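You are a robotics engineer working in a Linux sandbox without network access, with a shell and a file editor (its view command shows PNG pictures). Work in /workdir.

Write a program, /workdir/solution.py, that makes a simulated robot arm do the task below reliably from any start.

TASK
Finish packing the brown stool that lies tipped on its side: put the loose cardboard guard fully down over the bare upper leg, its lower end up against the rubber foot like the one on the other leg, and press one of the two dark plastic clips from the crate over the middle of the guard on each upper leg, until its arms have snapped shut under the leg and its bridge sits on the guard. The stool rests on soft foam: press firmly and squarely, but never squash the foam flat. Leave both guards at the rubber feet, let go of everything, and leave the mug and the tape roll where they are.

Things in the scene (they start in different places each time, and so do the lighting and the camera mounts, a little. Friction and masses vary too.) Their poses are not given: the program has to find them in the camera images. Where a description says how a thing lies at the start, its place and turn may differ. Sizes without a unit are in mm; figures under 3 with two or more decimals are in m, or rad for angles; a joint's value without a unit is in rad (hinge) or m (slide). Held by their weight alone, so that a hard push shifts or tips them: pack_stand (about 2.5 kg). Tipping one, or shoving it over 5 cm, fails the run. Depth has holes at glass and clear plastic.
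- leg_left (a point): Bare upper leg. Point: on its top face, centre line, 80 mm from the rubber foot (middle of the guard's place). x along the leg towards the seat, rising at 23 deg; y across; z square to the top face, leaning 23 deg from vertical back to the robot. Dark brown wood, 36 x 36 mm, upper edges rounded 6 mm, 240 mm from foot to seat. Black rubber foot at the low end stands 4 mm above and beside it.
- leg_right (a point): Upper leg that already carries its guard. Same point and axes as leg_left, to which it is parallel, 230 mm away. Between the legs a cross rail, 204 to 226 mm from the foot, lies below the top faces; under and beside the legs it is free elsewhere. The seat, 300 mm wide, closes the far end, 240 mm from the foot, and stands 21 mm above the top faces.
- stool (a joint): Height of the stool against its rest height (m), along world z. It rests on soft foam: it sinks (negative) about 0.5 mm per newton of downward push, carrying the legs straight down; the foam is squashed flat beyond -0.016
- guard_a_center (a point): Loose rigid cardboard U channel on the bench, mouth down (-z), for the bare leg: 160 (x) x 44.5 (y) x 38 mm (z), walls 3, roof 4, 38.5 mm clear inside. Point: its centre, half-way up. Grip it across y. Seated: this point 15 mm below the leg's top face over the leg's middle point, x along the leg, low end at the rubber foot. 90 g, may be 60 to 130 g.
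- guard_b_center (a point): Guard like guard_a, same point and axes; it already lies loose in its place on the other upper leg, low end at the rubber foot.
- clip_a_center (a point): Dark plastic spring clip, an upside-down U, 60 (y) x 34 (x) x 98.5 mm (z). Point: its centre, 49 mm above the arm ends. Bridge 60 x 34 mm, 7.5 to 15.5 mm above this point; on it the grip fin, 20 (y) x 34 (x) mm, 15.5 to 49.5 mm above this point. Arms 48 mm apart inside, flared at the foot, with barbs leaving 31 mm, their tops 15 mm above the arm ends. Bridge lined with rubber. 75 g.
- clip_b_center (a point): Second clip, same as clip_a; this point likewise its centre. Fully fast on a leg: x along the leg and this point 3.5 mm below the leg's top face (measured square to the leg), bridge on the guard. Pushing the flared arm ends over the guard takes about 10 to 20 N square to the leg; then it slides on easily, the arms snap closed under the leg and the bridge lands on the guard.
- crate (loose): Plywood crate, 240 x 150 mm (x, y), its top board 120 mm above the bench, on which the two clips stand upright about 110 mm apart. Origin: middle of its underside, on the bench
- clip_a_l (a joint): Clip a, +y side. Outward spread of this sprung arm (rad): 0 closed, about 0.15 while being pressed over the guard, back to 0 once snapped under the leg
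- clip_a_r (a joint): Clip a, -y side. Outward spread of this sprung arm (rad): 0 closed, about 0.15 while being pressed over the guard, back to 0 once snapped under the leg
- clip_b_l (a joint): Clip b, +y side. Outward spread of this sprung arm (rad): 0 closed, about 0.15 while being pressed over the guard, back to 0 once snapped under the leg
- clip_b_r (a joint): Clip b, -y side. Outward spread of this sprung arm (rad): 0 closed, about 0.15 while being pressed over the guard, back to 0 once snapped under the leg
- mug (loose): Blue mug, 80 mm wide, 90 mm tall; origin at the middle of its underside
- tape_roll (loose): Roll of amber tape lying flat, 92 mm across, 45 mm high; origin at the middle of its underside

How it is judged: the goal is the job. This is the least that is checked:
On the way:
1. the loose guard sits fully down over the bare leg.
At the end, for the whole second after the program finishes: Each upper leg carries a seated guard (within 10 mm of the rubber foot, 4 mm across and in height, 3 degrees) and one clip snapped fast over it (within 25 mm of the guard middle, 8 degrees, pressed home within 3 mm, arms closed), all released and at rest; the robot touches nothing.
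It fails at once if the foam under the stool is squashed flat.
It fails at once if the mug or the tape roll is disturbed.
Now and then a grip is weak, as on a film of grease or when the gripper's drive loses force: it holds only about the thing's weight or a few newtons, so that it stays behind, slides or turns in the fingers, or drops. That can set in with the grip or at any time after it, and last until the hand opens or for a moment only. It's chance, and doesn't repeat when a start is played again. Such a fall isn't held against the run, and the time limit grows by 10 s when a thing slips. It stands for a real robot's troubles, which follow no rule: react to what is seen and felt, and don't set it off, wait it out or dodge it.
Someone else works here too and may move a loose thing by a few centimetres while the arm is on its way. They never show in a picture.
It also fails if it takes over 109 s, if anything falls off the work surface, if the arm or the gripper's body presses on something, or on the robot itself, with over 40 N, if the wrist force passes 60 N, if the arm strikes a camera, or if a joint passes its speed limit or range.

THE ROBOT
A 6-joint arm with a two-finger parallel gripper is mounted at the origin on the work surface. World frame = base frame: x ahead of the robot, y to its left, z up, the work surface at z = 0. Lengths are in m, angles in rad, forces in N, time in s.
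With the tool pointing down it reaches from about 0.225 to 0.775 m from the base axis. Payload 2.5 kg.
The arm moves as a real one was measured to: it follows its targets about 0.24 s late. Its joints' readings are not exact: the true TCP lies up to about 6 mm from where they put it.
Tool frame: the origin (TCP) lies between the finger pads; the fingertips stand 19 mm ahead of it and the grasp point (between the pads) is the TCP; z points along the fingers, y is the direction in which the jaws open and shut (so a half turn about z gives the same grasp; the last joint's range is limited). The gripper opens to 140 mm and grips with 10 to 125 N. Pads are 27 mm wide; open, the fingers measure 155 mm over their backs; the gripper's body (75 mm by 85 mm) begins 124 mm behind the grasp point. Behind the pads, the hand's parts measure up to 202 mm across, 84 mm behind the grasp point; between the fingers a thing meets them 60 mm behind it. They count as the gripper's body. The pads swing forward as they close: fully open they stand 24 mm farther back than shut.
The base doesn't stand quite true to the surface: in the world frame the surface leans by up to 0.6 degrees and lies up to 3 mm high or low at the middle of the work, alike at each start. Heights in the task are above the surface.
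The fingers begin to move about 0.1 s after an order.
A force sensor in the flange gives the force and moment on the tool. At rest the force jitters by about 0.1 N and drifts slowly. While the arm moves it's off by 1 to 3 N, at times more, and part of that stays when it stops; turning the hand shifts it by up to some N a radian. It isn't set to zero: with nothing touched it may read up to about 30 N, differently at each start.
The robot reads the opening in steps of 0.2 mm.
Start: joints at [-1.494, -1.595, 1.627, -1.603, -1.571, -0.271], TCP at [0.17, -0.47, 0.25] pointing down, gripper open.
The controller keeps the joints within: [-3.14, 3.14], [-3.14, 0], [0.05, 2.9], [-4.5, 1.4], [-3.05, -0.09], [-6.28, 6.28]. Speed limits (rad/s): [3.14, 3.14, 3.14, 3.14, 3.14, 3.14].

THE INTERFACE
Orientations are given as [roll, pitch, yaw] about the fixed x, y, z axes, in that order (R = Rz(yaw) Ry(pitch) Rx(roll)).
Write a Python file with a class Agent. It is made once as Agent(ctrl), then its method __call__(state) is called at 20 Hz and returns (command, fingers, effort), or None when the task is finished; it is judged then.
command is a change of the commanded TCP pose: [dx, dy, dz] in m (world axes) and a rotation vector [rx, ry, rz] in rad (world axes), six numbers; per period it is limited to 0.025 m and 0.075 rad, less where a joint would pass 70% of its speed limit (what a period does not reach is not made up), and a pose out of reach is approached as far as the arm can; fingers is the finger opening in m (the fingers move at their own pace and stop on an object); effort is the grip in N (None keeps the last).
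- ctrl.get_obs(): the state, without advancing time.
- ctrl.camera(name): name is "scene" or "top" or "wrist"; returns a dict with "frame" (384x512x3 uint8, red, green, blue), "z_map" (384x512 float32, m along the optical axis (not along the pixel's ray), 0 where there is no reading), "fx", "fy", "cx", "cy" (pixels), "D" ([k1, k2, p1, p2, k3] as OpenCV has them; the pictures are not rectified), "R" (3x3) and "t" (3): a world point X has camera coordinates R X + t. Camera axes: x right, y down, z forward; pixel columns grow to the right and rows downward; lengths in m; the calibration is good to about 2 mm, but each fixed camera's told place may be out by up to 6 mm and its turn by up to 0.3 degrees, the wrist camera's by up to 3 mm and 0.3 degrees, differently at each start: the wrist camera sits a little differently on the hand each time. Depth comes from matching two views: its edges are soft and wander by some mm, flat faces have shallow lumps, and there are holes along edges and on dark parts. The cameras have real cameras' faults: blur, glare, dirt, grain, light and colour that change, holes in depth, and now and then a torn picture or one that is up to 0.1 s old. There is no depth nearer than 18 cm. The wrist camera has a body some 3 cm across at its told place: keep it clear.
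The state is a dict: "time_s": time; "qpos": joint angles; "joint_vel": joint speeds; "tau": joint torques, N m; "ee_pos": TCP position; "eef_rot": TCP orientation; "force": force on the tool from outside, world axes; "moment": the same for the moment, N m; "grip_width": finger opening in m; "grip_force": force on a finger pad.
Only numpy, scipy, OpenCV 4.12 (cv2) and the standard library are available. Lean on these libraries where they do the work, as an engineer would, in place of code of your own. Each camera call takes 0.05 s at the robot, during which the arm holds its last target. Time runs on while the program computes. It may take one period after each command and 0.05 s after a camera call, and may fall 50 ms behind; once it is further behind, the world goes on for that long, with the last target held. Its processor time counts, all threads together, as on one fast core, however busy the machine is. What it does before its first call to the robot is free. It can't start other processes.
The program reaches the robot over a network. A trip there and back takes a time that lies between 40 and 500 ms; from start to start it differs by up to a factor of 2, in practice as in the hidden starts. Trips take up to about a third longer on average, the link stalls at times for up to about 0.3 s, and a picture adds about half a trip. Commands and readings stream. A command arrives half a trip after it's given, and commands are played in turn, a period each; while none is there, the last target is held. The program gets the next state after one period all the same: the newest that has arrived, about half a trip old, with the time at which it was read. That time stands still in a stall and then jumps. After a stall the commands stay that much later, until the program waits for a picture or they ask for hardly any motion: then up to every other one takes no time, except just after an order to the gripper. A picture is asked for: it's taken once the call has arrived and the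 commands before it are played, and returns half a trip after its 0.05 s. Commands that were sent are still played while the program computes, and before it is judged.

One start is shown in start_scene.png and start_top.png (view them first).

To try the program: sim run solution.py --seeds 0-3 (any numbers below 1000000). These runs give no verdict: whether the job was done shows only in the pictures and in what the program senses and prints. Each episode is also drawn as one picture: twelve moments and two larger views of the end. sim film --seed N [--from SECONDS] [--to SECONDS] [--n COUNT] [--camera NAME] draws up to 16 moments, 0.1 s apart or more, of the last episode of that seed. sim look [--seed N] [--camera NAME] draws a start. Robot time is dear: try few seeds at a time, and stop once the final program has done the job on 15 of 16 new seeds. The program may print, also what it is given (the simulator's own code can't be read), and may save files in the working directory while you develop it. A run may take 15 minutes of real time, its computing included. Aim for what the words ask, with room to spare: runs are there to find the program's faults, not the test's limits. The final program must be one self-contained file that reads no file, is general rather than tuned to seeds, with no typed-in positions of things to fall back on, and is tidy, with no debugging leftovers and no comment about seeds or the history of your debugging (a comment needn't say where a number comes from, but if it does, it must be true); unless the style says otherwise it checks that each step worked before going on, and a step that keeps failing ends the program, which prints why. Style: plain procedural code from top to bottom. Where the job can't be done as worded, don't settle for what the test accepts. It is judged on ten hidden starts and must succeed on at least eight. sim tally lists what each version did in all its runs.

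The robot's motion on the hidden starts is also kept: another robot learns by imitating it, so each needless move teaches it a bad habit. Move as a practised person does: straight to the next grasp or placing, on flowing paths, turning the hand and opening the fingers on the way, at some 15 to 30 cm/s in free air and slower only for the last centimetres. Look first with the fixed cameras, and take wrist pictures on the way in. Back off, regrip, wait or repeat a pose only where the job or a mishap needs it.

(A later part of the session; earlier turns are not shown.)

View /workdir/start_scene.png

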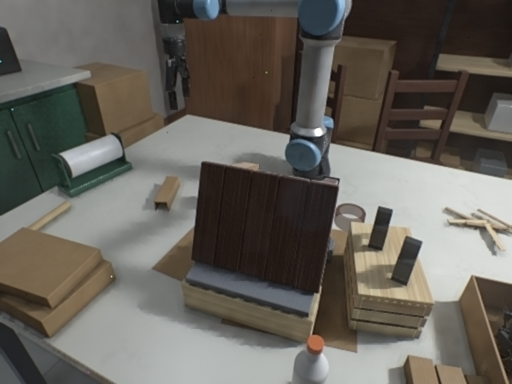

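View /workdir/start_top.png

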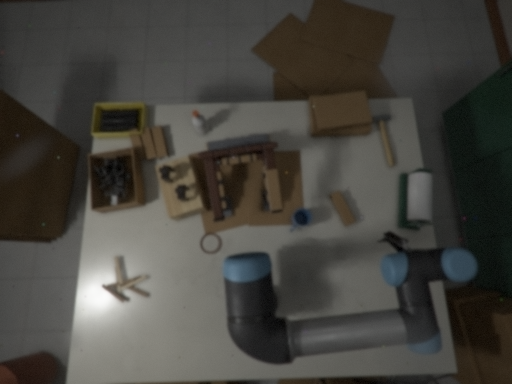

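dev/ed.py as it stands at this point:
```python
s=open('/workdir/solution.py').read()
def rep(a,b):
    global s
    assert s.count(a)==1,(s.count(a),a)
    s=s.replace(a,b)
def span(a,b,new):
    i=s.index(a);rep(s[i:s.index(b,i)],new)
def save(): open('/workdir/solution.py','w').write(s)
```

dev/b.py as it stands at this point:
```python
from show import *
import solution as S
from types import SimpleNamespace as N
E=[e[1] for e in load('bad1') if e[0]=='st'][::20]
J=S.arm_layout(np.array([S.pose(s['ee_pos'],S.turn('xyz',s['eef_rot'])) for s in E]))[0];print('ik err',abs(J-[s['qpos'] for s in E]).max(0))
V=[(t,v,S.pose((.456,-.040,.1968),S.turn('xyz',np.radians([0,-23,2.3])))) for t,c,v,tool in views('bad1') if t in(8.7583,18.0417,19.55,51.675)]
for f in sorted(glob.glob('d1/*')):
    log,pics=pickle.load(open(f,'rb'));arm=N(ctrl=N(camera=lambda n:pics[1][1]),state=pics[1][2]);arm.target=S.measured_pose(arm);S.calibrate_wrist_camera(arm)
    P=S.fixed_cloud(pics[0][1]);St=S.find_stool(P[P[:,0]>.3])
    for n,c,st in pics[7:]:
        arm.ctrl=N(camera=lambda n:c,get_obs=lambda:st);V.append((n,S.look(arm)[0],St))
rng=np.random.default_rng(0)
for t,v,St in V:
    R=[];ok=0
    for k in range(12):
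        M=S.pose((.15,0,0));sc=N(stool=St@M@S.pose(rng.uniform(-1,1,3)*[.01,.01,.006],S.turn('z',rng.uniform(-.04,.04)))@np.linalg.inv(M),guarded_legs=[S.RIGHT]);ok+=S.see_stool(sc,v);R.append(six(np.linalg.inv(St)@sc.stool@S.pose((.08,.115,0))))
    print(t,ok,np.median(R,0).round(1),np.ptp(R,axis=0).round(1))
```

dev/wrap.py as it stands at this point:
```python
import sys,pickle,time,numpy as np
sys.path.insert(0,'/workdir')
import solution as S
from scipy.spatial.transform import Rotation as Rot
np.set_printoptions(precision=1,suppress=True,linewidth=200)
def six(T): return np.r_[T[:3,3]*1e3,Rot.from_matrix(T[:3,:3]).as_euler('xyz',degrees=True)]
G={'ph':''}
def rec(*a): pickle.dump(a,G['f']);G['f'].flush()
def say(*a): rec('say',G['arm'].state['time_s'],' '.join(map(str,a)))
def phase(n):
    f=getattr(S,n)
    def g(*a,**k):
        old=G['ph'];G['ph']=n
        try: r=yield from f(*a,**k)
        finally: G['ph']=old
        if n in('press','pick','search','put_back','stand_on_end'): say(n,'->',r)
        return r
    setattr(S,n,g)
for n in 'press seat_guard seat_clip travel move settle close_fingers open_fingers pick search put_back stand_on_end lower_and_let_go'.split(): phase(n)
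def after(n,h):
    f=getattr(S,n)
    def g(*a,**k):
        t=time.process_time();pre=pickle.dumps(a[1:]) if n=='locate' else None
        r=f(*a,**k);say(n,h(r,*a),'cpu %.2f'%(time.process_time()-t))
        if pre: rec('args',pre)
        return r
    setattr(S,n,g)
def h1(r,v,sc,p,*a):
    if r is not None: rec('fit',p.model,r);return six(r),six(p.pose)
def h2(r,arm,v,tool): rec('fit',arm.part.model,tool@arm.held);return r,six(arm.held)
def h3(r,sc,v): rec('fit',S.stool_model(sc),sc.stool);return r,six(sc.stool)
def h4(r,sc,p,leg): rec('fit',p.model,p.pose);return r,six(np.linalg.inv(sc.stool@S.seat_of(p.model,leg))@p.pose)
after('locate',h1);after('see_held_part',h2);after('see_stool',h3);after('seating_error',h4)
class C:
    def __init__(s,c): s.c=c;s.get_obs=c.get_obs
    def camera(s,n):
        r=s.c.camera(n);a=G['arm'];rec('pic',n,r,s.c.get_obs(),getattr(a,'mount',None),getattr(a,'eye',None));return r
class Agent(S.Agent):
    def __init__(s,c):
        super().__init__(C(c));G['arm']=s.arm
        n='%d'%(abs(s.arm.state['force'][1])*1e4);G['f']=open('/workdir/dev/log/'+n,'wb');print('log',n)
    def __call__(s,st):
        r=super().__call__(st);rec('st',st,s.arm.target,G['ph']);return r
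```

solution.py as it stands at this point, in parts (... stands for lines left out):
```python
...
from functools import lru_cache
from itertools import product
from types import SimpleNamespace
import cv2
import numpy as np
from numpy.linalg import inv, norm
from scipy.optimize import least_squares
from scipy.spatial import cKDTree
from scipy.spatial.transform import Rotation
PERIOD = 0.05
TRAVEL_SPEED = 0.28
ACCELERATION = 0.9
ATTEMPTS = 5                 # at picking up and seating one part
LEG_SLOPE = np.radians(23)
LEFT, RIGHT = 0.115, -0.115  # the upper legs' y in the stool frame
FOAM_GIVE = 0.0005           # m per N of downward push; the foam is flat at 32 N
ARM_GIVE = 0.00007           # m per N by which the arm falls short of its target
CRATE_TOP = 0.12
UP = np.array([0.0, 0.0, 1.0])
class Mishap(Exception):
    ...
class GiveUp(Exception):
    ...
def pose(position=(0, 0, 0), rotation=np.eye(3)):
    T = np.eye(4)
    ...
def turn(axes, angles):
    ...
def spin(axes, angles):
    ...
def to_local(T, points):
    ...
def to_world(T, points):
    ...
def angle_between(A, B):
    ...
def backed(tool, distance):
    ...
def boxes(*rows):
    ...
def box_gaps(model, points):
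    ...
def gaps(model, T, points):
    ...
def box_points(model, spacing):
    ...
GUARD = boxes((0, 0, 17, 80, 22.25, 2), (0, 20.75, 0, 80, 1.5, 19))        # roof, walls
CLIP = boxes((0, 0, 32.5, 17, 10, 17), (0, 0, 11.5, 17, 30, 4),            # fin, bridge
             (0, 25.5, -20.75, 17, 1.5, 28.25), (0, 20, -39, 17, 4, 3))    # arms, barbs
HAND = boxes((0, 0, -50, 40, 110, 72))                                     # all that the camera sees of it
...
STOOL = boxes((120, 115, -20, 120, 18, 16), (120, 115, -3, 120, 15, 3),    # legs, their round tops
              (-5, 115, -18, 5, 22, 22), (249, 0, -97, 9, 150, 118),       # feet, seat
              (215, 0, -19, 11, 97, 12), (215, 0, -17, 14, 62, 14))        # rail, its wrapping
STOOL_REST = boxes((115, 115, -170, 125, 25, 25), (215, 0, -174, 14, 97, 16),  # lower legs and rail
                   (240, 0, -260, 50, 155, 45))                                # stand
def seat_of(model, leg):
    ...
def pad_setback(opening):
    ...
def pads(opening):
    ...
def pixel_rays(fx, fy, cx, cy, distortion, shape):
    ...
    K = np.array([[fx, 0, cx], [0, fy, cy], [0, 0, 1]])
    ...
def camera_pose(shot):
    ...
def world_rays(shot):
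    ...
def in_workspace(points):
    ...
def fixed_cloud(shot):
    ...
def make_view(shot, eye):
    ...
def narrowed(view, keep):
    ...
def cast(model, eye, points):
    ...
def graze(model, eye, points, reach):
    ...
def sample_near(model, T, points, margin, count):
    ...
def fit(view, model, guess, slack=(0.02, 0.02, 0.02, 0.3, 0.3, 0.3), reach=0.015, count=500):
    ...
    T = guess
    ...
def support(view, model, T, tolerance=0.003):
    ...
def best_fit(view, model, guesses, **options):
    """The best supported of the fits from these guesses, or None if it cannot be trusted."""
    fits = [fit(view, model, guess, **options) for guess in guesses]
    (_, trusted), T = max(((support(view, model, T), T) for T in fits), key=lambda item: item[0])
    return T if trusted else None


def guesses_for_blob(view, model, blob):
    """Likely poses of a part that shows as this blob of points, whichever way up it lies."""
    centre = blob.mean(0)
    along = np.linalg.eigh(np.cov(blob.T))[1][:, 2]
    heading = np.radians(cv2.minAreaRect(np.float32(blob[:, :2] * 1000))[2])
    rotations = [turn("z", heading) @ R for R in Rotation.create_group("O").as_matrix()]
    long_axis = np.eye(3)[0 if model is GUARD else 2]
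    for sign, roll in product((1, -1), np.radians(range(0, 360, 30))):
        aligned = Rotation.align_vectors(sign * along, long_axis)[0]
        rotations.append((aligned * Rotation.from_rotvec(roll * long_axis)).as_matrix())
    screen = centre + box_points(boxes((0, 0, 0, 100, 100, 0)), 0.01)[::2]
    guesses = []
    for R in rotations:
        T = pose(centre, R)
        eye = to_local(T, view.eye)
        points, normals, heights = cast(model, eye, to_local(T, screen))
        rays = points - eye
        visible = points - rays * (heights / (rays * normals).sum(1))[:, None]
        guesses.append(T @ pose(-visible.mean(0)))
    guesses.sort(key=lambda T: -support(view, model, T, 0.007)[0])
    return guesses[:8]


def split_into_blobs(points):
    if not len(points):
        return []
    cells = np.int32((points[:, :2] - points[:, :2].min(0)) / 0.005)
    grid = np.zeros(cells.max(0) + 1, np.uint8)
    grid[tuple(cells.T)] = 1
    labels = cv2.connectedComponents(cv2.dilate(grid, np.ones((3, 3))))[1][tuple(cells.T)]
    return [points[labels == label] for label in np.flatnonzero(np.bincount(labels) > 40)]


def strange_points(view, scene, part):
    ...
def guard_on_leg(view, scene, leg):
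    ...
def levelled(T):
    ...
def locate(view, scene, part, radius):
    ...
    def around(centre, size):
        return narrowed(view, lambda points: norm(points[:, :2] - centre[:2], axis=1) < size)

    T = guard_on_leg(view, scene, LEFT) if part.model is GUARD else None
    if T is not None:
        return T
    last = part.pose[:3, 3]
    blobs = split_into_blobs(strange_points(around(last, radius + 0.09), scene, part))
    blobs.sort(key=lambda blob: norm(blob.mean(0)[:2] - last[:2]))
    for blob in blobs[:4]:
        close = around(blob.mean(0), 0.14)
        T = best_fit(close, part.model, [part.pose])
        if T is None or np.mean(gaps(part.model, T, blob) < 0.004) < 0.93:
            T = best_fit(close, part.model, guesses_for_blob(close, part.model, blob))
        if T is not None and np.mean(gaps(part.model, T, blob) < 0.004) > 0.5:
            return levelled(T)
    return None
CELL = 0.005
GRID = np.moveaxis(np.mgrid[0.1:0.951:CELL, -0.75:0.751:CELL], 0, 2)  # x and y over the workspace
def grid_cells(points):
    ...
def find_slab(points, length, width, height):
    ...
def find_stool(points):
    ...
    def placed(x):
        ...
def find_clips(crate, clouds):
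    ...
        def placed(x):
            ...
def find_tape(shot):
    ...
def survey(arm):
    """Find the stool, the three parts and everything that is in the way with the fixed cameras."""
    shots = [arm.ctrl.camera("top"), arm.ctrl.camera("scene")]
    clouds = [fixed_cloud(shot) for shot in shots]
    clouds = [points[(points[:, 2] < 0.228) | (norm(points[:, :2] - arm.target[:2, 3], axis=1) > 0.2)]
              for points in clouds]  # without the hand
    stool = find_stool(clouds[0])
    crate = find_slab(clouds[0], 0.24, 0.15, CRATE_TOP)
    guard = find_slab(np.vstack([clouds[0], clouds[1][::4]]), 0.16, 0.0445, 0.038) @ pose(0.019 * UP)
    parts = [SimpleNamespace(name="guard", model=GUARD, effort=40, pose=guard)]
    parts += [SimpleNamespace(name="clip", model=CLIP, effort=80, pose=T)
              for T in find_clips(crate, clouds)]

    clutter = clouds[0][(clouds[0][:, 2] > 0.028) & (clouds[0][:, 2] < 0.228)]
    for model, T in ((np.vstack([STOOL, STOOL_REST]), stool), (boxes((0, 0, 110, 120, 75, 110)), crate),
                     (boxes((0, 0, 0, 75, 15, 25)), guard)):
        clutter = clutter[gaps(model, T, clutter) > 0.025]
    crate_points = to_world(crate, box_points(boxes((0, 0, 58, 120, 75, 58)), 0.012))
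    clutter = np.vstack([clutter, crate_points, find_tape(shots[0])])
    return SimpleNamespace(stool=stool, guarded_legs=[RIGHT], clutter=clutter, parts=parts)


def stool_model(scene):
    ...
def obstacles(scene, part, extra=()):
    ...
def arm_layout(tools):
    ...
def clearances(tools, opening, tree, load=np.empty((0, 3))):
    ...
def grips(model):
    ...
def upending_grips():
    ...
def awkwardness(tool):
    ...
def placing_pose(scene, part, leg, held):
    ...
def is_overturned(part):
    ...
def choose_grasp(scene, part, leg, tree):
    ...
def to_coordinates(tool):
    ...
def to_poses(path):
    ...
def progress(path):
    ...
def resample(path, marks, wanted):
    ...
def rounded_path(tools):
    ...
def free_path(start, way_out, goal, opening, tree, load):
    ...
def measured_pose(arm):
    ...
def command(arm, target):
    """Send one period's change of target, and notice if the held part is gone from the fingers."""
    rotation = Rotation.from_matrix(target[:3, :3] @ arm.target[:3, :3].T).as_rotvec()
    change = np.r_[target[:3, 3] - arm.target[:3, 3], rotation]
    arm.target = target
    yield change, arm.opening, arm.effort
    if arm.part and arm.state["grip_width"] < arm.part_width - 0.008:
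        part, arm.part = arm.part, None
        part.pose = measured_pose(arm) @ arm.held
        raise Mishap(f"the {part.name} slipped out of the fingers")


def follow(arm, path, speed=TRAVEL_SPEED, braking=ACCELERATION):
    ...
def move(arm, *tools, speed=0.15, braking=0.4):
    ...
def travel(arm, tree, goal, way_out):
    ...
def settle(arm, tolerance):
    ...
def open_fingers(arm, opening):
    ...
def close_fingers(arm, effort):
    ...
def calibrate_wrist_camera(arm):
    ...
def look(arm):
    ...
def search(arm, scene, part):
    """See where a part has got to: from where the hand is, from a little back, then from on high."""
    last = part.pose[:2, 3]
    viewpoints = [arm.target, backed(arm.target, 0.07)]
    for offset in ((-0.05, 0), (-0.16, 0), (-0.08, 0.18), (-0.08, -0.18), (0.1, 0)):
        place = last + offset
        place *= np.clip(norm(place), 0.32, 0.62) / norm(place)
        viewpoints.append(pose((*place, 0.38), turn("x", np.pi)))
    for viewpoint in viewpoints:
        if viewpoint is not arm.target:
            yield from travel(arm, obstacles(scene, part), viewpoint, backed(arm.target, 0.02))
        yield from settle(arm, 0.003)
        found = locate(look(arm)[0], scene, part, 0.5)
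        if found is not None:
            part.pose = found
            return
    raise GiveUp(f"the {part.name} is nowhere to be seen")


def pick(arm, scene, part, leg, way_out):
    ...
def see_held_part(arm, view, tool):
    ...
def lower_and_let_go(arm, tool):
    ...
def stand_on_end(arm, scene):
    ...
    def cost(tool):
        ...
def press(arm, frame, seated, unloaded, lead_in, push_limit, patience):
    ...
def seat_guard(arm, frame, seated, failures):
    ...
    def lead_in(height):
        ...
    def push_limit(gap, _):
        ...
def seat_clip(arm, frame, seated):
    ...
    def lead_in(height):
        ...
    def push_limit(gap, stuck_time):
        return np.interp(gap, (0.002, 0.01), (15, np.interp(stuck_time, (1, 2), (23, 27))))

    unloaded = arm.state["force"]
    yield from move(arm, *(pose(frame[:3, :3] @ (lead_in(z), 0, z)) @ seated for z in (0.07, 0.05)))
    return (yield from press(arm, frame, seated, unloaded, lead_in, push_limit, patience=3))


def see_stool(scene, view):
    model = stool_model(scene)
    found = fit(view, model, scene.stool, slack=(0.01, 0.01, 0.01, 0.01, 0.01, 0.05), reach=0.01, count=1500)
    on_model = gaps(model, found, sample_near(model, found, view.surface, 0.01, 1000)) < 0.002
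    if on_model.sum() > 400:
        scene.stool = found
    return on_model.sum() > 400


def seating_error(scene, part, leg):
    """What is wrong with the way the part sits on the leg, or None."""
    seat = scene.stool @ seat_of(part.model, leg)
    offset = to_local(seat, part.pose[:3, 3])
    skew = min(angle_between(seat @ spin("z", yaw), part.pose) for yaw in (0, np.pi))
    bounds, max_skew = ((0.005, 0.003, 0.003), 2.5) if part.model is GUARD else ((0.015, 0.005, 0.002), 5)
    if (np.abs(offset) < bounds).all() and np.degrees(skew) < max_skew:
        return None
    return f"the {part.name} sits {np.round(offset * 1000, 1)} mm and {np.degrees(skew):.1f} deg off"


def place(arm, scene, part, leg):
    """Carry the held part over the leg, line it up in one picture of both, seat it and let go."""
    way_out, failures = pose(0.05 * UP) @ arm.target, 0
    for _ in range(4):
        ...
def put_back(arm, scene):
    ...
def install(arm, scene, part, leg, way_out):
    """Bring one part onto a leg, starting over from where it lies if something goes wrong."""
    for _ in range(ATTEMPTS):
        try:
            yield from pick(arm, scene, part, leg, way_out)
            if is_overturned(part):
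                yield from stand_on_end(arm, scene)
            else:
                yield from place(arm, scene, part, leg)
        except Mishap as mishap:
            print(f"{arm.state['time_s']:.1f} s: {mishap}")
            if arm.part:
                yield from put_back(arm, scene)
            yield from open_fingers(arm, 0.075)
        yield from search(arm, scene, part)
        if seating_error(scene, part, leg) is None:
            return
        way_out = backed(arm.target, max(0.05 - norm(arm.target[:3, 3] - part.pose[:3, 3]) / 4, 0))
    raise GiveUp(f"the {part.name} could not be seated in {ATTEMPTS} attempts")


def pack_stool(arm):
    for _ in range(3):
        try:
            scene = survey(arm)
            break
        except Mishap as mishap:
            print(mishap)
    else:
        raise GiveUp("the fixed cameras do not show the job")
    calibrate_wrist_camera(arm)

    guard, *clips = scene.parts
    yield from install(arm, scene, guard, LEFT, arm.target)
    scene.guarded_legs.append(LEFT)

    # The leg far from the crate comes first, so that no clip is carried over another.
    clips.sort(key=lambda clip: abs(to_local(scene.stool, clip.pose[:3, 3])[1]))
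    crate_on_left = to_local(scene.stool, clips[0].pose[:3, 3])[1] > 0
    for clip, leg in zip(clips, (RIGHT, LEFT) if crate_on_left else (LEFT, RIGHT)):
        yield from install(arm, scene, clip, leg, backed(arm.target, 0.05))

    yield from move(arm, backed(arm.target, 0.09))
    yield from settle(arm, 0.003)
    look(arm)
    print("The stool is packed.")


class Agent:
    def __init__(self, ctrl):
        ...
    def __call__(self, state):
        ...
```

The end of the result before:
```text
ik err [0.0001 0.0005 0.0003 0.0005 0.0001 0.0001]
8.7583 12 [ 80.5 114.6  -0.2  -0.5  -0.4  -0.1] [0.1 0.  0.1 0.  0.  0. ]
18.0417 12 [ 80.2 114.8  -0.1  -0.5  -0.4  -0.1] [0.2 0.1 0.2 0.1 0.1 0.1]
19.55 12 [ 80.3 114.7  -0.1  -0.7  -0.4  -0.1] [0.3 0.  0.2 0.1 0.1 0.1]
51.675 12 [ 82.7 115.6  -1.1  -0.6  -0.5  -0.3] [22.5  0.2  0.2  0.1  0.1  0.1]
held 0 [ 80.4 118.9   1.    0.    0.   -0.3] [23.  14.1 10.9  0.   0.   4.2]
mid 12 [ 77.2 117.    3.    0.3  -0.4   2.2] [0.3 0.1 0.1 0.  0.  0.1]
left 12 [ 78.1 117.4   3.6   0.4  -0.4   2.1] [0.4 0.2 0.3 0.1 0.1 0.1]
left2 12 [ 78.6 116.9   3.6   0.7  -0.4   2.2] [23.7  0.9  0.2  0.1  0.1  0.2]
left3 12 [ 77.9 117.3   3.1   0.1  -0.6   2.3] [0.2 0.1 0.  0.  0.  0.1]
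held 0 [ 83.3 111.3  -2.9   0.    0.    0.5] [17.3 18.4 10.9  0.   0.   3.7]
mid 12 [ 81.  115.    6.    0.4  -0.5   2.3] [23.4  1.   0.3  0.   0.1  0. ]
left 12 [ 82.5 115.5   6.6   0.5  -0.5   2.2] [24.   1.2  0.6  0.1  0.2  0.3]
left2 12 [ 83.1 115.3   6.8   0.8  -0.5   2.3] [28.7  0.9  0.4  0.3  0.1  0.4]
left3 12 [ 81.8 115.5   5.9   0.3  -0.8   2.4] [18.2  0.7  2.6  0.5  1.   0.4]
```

```bash
cd /workdir/dev; python3 - <<'E'
from ed import *
span('def see_stool','def seating_error','''def see_stool(scene, view):
    """Update the stool's pose. A fit can slide along the legs, so that direction is scanned."""
    model, slack = stool_model(scene), (0.01, 0.01, 0.01, 0.01, 0.05)
    rough = fit(view, model, scene.stool, slack=(1e-6, *slack), count=600)
    points = sample_near(model, rough, view.surface, 0.025, 2000)

    def matches(T):
        heights = cast(model, to_local(T, view.eye), to_local(T, points))[2]
        return np.sum(np.abs(heights) < 0.002) - np.sum(heights < -0.002)

    best = max((rough @ pose((x, 0, 0)) for x in np.arange(-0.024, 0.025, 0.003)), key=matches)
    found = fit(view, model, best, slack=(0.003, *slack), reach=0.004, count=1200)
    recognised = matches(found) > max(500, 0.65 * len(points))
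    if recognised:
        scene.stool = found
    return recognised


''')
save()
E
python3 b.py; cd ..; sim run dev/wrap.py --seeds 3; cd dev;  python3 show.py 3952 s | cut -c1-170|head -30; python3 show.py 3952 fp 15 28 | cut -c1-130|head -70; python3 show.py 3952 p
```

View /workdir/dev/a.png

```text
ik err [0.0001 0.0005 0.0003 0.0005 0.0001 0.0001]
8.7583 12 [ 80.5 114.6  -0.3  -0.6  -0.4  -0.1] [0.  0.  0.1 0.  0.  0. ]
18.0417 12 [ 80.3 114.8  -0.2  -0.6  -0.4  -0.1] [0.1 0.  0.2 0.  0.1 0. ]
19.55 12 [ 80.3 114.8  -0.3  -0.8  -0.5  -0.1] [0.1 0.1 0.2 0.  0.1 0. ]
51.675 12 [ 82.7 115.7  -1.3  -0.7  -0.5  -0.4] [0.3 0.  0.2 0.  0.1 0. ]
held 0 [ 80.4 118.9   1.    0.    0.   -0.3] [23.  14.1 10.9  0.   0.   4.2]
mid 12 [ 77.1 117.    2.9   0.3  -0.4   2.2] [0.1 0.  0.  0.  0.  0. ]
left 12 [ 78.2 117.4   3.6   0.4  -0.4   2.1] [0.  0.  0.2 0.  0.1 0. ]
left2 12 [ 78.6 116.9   3.7   0.7  -0.4   2.2] [0.  0.  0.1 0.  0.  0. ]
left3 12 [ 77.8 117.2   3.1   0.1  -0.7   2.4] [0.1 0.  0.  0.  0.1 0. ]
held 0 [ 83.3 111.3  -2.9   0.    0.    0.5] [17.3 18.4 10.9  0.   0.   3.7]
mid 12 [ 81.  115.    6.    0.4  -0.5   2.4] [0.1 0.  0.  0.  0.  0. ]
left 12 [ 82.5 115.5   6.5   0.5  -0.5   2.2] [0.  0.  0.1 0.  0.  0. ]
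left2 12 [ 83.1 115.3   6.8   0.9  -0.6   2.3] [0.  0.  0.1 0.  0.  0. ]
left3 12 [ 81.9 115.5   6.    0.3  -0.8   2.4] [0.5 0.  0.1 0.  0.1 0. ]
seed 3: ran (41.96 s, 2.04 s of it while the program computed)
  peaks (forces smoothed over 0.04 s; joint_speed as a share of its limit): {'wrist_N': 14.72, 'joint_speed': 0.55}; upsets: ['guard_a was moved 25 mm at 2.2 s']
  printed:
    log 3952
    The stool is packed.
seed 3 drawn, picture: /workdir/pics/film_16_3.png
1 run
3.59 locate (([ 563.8, -321.6,  22.2,  0. ,  0. , 153.6]), ([ 565., -345.,  19.,  0.,  0., 150.])) cpu 0.02
5.37 pick -> None
8.82 see_held_part (True, ([ -16.1,  0.1,  8.7, 180. ,  -0.7, -179.7])) cpu 0.01
8.82 see_stool (np.True_, ([456.3, -40.1, 197. , -0.6, -23.5,  2.2])) cpu 0.12
11.89 press -> True
13.20 locate (([531.5, 78. , 213.3, -0.4, -23.6,  1.8]), ([ 531.7,  77.7, 214. ,  0.6,  23.5, -177.8])) cpu 0.03
13.20 search -> None
13.20 seating_error (None, ([-0.4, 0.2, -0.6, 0. , -0.1, -0.3])) cpu 0.00
15.88 locate (([470.2, 246.8, 168.4,  0. ,  0. , 98.3]), ([470.3, 244.3, 169. ,  0. ,  0. , 96.3])) cpu 0.02
17.48 pick -> None
20.58 see_held_part (True, ([ -10. ,  0.1,  39.6, -180. ,  10.3, 180. ])) cpu 0.18
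20.58 see_stool (np.True_, ([453.3, -41.5, 194.6, -0.9, -23.2,  2.6])) cpu 0.15
22.08 see_held_part (True, ([ -10.6,  0.1,  40. , -180. ,  10.7, 180. ])) cpu 0.01
22.08 see_stool (np.True_, ([454.2, -41.4, 194.6, -1. , -23.2,  2.5])) cpu 0.15
26.11 press -> True
26.83 locate (([ 533.9, -153.5, 224. ,  1.4,  23.5, -176.9]), ([ 533.3, -153.1, 224.6,  1. ,  23.2, -177.5])) cpu 0.03
26.83 search -> None
26.83 seating_error (None, ([  0.3,  -0.4,  -0.8,  0.2,  0.3, -179.5])) cpu 0.00
29.97 locate (([513.5, 326. , 168.6,  0. ,  0. , -69.1]), ([513.8, 323.8, 169. ,  0. ,  0. , -70.7])) cpu 0.02
31.51 pick -> None
34.20 see_held_part (True, ([ -0.3,  -0. ,  36.7, -179.9,  0.9,  -0. ])) cpu 0.02
34.20 see_stool (np.True_, ([456.5, -40.8, 196.2, -0.6, -23.5,  2.2])) cpu 0.15
37.94 press -> True
38.67 locate (([ 527.7,  76.7, 223.2,  0.4,  22.7, -178.2]), ([527.3, 77. , 223.8, -0.6, -23.5,  2.2])) cpu 0.44
38.67 search -> None
38.67 seating_error (None, ([ 0.2, -0.3, -0.7, -0.1, -0.8, 179.7])) cpu 0.00
   22.85 press [  90.9 -114.9   87.7] [  91.7 -115.1  105.7] [ 0.7 -0.4 -0.1] Fz 0.2 w 16.7 g 84
   22.96 press [  90.5 -114.9   86.7] [  91.2 -115.    97.5] [ 0.5 -0.5  1. ] Fz 1.2 w 16.7 g 84
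   23.05 press [  89.  -114.9   82.7] [  91.  -114.9   92.8] [ 0.5 -0.2  0.3] Fz 0.5 w 16.7 g 84
   23.16 press [  87.5 -114.9   78.7] [  90.9 -114.9   90. ] [-0.2  0.3  0.3] Fz 0.2 w 16.7 g 84
   23.24 press [  87.3 -114.9   78.1] [  90.8 -114.9   88.5] [0.5 0.9 2.2] Fz 2.2 w 16.7 g 84
   23.35 press [  86.9 -114.9   76.9] [  90.2 -115.    85.9] [ 0.5 -0.9  5.2] Fz 5.0 w 16.7 g 84
   23.45 press [  86.3 -114.9   75.3] [  89.4 -115.    83.3] [0.1 0.4 8. ] Fz 7.4 w 16.7 g 85
   23.55 press [  86.1 -114.9   74.8] [  88.8 -115.1   81.2] [ 0.3  0.2 11.5] Fz 10.7 w 16.7 g 85
   23.66 press [  85.9 -114.9   74.5] [  88.2 -115.2   79.5] [ 0.8  0.2 14.5] Fz 13.6 w 16.7 g 86
   23.75 press [  85.7 -114.9   73.9] [  87.8 -115.2   78.3] [ 0.   0.3 16.4] Fz 15.1 w 16.7 g 86
   23.86 press [  85.2 -114.9   72.4] [  87.5 -115.2   77.1] [ 0.2  0.6 15.7] Fz 14.5 w 16.7 g 86
   23.95 press [  84.9 -114.9   70.6] [  87.2 -115.2   76.5] [ 2.6 -0.   9.9] Fz 10.1 w 16.7 g 85
   24.05 press [  84.9 -114.9   66.6] [  86.2 -114.9   75. ] [ 1.5 -0.5  1.2] Fz 1.7 w 16.7 g 84
   24.13 press [  84.9 -114.9   63.4] [  85.9 -114.9   74.2] [0.5 0.2 1. ] Fz 1.2 w 16.7 g 84
   24.25 press [  84.9 -114.9   62.4] [  85.5 -114.9   72.8] [-0.   0.5  2.2] Fz 2.0 w 16.7 g 84
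   24.36 press [  84.9 -114.9   59.5] [  85.2 -114.9   70. ] [-0.  -0.   1.8] Fz 1.6 w 16.7 g 84
   24.45 press [  84.9 -114.9   56.6] [  85.1 -114.9   67.4] [ 0.3 -1.1  1.2] Fz 1.3 w 16.7 g 84
   24.56 press [  84.9 -114.9   54.3] [  85.  -114.9   64.8] [0.1 0.3 2. ] Fz 1.9 w 16.7 g 84
   24.66 press [  84.9 -114.9   52. ] [  85.  -114.9   62.4] [-0.3  0.2  2.3] Fz 2.0 w 16.7 g 84
   24.76 press [  84.9 -114.9   49.4] [  84.9 -114.9   59.9] [-0.2 -1.   2.1] Fz 1.9 w 16.7 g 84
   24.85 press [  84.9 -114.9   46.9] [  84.9 -114.9   57.6] [-0.3  0.1  1.6] Fz 1.4 w 16.7 g 84
   24.96 press [  84.9 -114.9   44.7] [  84.9 -114.9   55. ] [ 0.1 -0.2  2.5] Fz 2.3 w 16.7 g 84
   25.06 press [  84.9 -114.9   42.3] [  84.9 -114.9   52.6] [0.3 1.4 2.5] Fz 2.4 w 16.7 g 84
   25.16 press [  84.8 -114.9   39.4] [  84.9 -114.9   50. ] [-0.3 -0.1  1.8] Fz 1.5 w 16.7 g 84
   25.25 press [  83.8 -114.9   37.1] [  84.9 -114.9   47.8] [0.5 0.6 1.2] Fz 1.3 w 16.7 g 84
   25.36 press [  83.1 -114.9   35.5] [  84.9 -114.9   45.2] [ 0.7 -0.6  1.6] Fz 1.8 w 16.7 g 84
   25.46 press [  82.6 -114.9   34.2] [  84.9 -114.9   42.7] [0.2 0.2 1.9] Fz 1.8 w 16.7 g 84
   25.55 press [  82.  -114.9   32.9] [  84.5 -114.9   40.4] [0.2 0.5 0.9] Fz 0.9 w 16.7 g 84
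   25.66 press [  81.2 -114.9   31.1] [  83.8 -114.9   37.9] [0.4 0.2 1.3] Fz 1.3 w 16.7 g 84
   25.75 press [  81.3 -114.9   31.2] [  83.3 -114.9   36.4] [-1.9  1.3  5.2] Fz 4.1 w 16.7 g 85
   25.84 press [  81.1 -114.9   30.9] [  82.9 -114.9   35.2] [-1.6  0.7  7.4] Fz 6.1 w 16.7 g 85
   25.93 press [  81.2 -114.9   31. ] [  82.5 -115.    34. ] [-1.5  0.6 10.5] Fz 9.1 w 16.7 g 85
   26.06 press [  80.8 -114.9   30.1] [  82.2 -115.1   32.8] [-2.2  0.4 11. ] Fz 9.2 w 16.7 g 85
   26.16 open_fingers [  80.8 -114.9   30.1] [  82.  -115.1   32.4] [-1.5  1.1 12.4] Fz 10.8 w 16.7 g 85
   26.26 open_fingers [  80.8 -114.9   30.1] [  82.  -115.2   32.2] [-1.6  1.2 13.7] Fz 11.9 w 16.7 g 86
   26.36 open_fingers [  80.8 -114.9   30.1] [  81.8 -115.2   31.7] [1.8 0.1 8.8] Fz 8.7 w 19.1 g 29
   26.44 open_fingers [  80.8 -114.9   30.1] [  81.1 -114.9   30.7] [0.7 0.4 8.5] Fz 8.0 w 38.9 g 4
   26.55 open_fingers [  80.8 -114.9   30.1] [  80.9 -114.9   30.3] [ 0.6 -0.1  0.9] Fz 1.1 w 66.0 g 0
```

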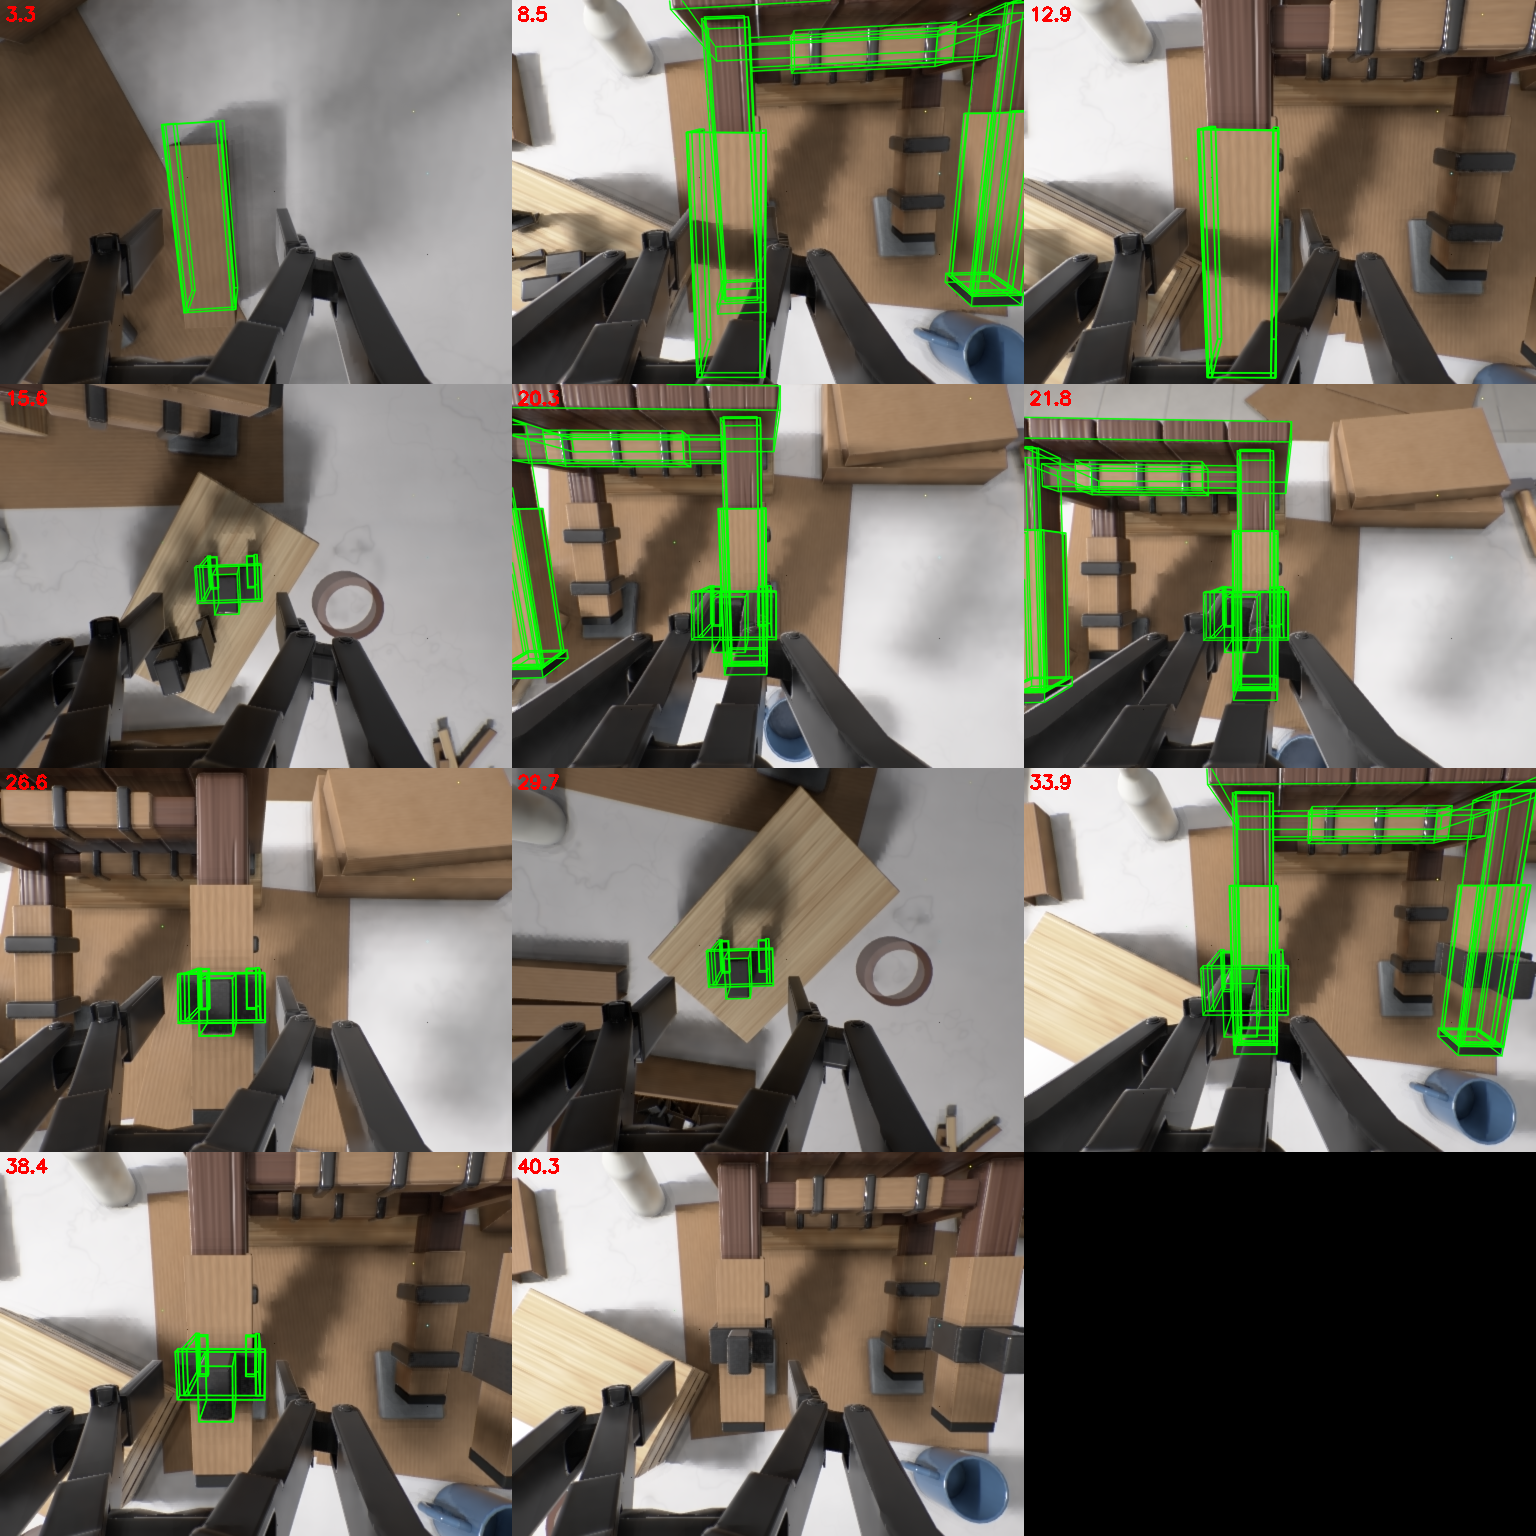

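```bash
cd /workdir/dev; python3 - <<'E'
from ed import *
span('def guesses_for_blob','def split_into','''def centred_on_blob(view, model, rotation, blob):
    """The pose with this rotation in which the model's visible side has the blob's centre."""
    T = pose(blob.mean(0), rotation)
    screen = T[:3, 3] + np.mgrid[-0.1:0.1:0.008, -0.1:0.1:0.008, :1].reshape(3, -1).T
    eye = to_local(T, view.eye)
    points, normals, heights = cast(model, eye, to_local(T, screen))
    rays = points - eye
    visible = points - rays * (heights / (rays * normals).sum(1))[:, None]
    return T @ pose(-visible.mean(0))


def guesses_for_blob(view, model, blob):
    """Likely poses of a part that shows as this blob of points, whichever way up it lies."""
    along = np.linalg.eigh(np.cov(blob.T))[1][:, 2]
    heading = np.radians(cv2.minAreaRect(np.float32(blob[:, :2] * 1000))[2])
    rotations = [turn("z", heading) @ R for R in Rotation.create_group("O").as_matrix()]
    long_axis = np.eye(3)[0 if model is GUARD else 2]
    for sign, roll in product((1, -1), np.radians(range(0, 360, 30))):
        aligned = Rotation.align_vectors(sign * along, long_axis)[0]
        rotations.append((aligned * Rotation.from_rotvec(roll * long_axis)).as_matrix())
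    # Both parts look the same after a half turn about z, so one of each such pair is enough.
    guesses = [centred_on_blob(view, model, R, blob) for R in rotations if R[:, 0] @ (3, 5, 7) > 0]
    return sorted(guesses, key=lambda T: -support(view, model, T, 0.007)[0])[:8]


''')
rep('''        T = best_fit(close, part.model, [part.pose])
        if T is None or np.mean(gaps(part.model, T, blob) < 0.004) < 0.93:
            T = best_fit(close, part.model, guesses_for_blob(close, part.model, blob))
''','''        guesses = [part.pose, centred_on_blob(close, part.model, part.pose[:3, :3], blob)]
        T = None if part.tumbled else best_fit(close, part.model, guesses)
        if T is None or np.mean(gaps(part.model, T, blob) < 0.004) < 0.85:
            T = best_fit(close, part.model, guesses + guesses_for_blob(close, part.model, blob), count=300)
''')
rep('''> 0.5:
            return levelled(T)''','''> 0.5:
            part.tumbled = False
            return levelled(T)''')
rep('effort=40, pose=guard)','effort=40, pose=guard, tumbled=False)')
rep('effort=80, pose=T)','effort=80, pose=T, tumbled=False)')
rep('        part.pose = measured_pose(arm) @ arm.held\n','        part.pose, part.tumbled = measured_pose(arm) @ arm.held, True\n')
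rep('''        found = locate(look(arm)[0], scene, part, 0.5)
        if found is not None:
            part.pose = found
            return
''','''        view = look(arm)[0]
        found = locate(view, scene, part, 0.5)
        if found is not None:
            part.pose = found
            return view
''')
rep('''        yield from search(arm, scene, part)
        if seating_error(scene, part, leg) is None:
            return
''','''        view = yield from search(arm, scene, part)
        if seating_error(scene, part, leg) is None:
            return view
''')
rep('def pack_stool(arm):','''def keep_guard_at_foot(arm, scene, leg, view):
    """Check that the guard is still at the rubber foot; if not, grip it above the clip and slide it."""
    for _ in range(4):
        guard = guard_on_leg(view, scene, leg)
        grasp = scene.stool @ pose((0.14, leg, -0.004), turn("x", np.pi))
        if guard is not None:
            gap = to_local(scene.stool @ seat_of(GUARD, leg), guard[:3, 3])[0]
            if gap < 0.005:
                return
            start = grasp @ pose((gap, 0, 0))
            yield from move(arm, backed(arm.target, 0.05), backed(start, 0.08), start)
            yield from settle(arm, 0.003)
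            yield from close_fingers(arm, 30)
            yield from move(arm, grasp, speed=0.01)
            yield from settle(arm, 0.001)
            yield from open_fingers(arm, 0.075)
        yield from move(arm, backed(arm.target, 0.06), grasp @ pose((-0.05, 0, -0.11)))
        yield from settle(arm, 0.002)
        view = look(arm)[0]
        see_stool(scene, view)
    raise GiveUp("a guard is not at its rubber foot")


def pack_stool(arm):''')
rep('''        yield from install(arm, scene, clip, leg, backed(arm.target, 0.05))

    yield from move(arm, backed(arm.target, 0.09))
    yield from settle(arm, 0.003)
    look(arm)
''','''        view = yield from install(arm, scene, clip, leg, backed(arm.target, 0.05))
        yield from keep_guard_at_foot(arm, scene, leg, view)

    yield from move(arm, backed(arm.target, 0.08))
''')
save()
E
python3 - <<'E'
s=open('wrap.py').read()
s=s.replace("'pick','search','put_back'","'pick','put_back'")
s=s.replace("r=super().__call__(st);","""weak=bool(s.arm.part) and st['grip_force']<.6*s.arm.effort
        if weak!=G.get('weak',False): G['weak']=weak;print('   weak',weak,st['time_s'],G['ph'],round(st['grip_force'],1),st['ee_pos']*1e3)
        r=super().__call__(st);""")
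s=s.replace("class C:","after('guard_on_leg',lambda r,v,sc,leg: None if r is None else six(np.linalg.inv(sc.stool)@r))\nclass C:")
open('wrap.py','w').write(s)
E
python3 show.py 3952 a 17.3 20 | awk '{printf "%s:%s ", $1,$NF}'; cd ..; sim run dev/wrap.py --seeds 0-2;  sim run dev/wrap.py --seeds 4-7
```

```text
17.38:79 17.48:79 17.58:79 17.68:16 17.79:15 17.88:15 17.98:15 18.09:15 18.18:15 18.29:15 18.39:15 18.48:15 18.58:15 18.68:15 18.77:15 18.87:15 18.99:15 19.08:15 19.18:15 19.29:15 19.39:15 19.48:15 19.58:15 19.69:15 19.77:15 19.88:15 19.98:15 seed 0: ran (50.52 s, 1.74 s of it while the program computed)
  peaks (forces smoothed over 0.04 s; joint_speed as a share of its limit): {'wrist_N': 23.66, 'joint_speed': 0.3}
  printed:
    log 48115
    The stool is packed.
seed 1: ran (45.45 s, 1.51 s of it while the program computed)
  peaks (forces smoothed over 0.04 s; joint_speed as a share of its limit): {'wrist_N': 24.2, 'joint_speed': 0.4}
  printed:
    log 51925
    The stool is packed.
seed 2: ran (54.99 s, 2.16 s of it while the program computed)
  peaks (forces smoothed over 0.04 s; joint_speed as a share of its limit): {'wrist_N': 23.07, 'joint_speed': 0.28}; upsets: ['guard_a was moved 19 mm at 2.9 s']
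  printed:
    log 14808
       weak True 34.5667 travel 18.2 [539.3 286.5 204.5]
       weak False 38.0167 settle 83.9 [595.1 190.7 347.8]
    The stool is packed.
seed 0 drawn, picture: /workdir/pics/film_19_0.png
seed 1 drawn, picture: /workdir/pics/film_19_1.png
seed 2 drawn, picture: /workdir/pics/film_19_2.png
3 run
seed 4: ran (44.41 s, 1.38 s of it while the program computed)
  peaks (forces smoothed over 0.04 s; joint_speed as a share of its limit): {'wrist_N': 15.93, 'joint_speed': 0.42}
  printed:
    log 9179
       weak True 20.2583 travel 24.1 [ 514.5 -273.1  206.6]
       weak False 27.7333 open_fingers 28.2 [460.4 153.1 249.9]
    The stool is packed.
seed 5: ran (48.83 s, 1.55 s of it while the program computed)
  peaks (forces smoothed over 0.04 s; joint_speed as a share of its limit): {'wrist_N': 17.32, 'joint_speed': 0.48}
  printed:
    log 55308
    The stool is packed.
seed 6: ran (44.21 s, 1.72 s of it while the program computed)
  peaks (forces smoothed over 0.04 s; joint_speed as a share of its limit): {'wrist_N': 17.35, 'joint_speed': 0.41}
  printed:
    log 66725
    The stool is packed.
seed 7: ran (67.88 s, 2.12 s of it while the program computed)
  peaks (forces smoothed over 0.04 s; joint_speed as a share of its limit): {'wrist_N': 25.47, 'joint_speed': 0.41}
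  printed:
    log 46356
    The stool is packed.
seed 4 drawn, picture: /workdir/pics/film_23_4.png
seed 5 drawn, picture: /workdir/pics/film_23_5.png
seed 6 drawn, picture: /workdir/pics/film_23_6.png
seed 7 drawn, picture: /workdir/pics/film_23_7.png
4 run
```

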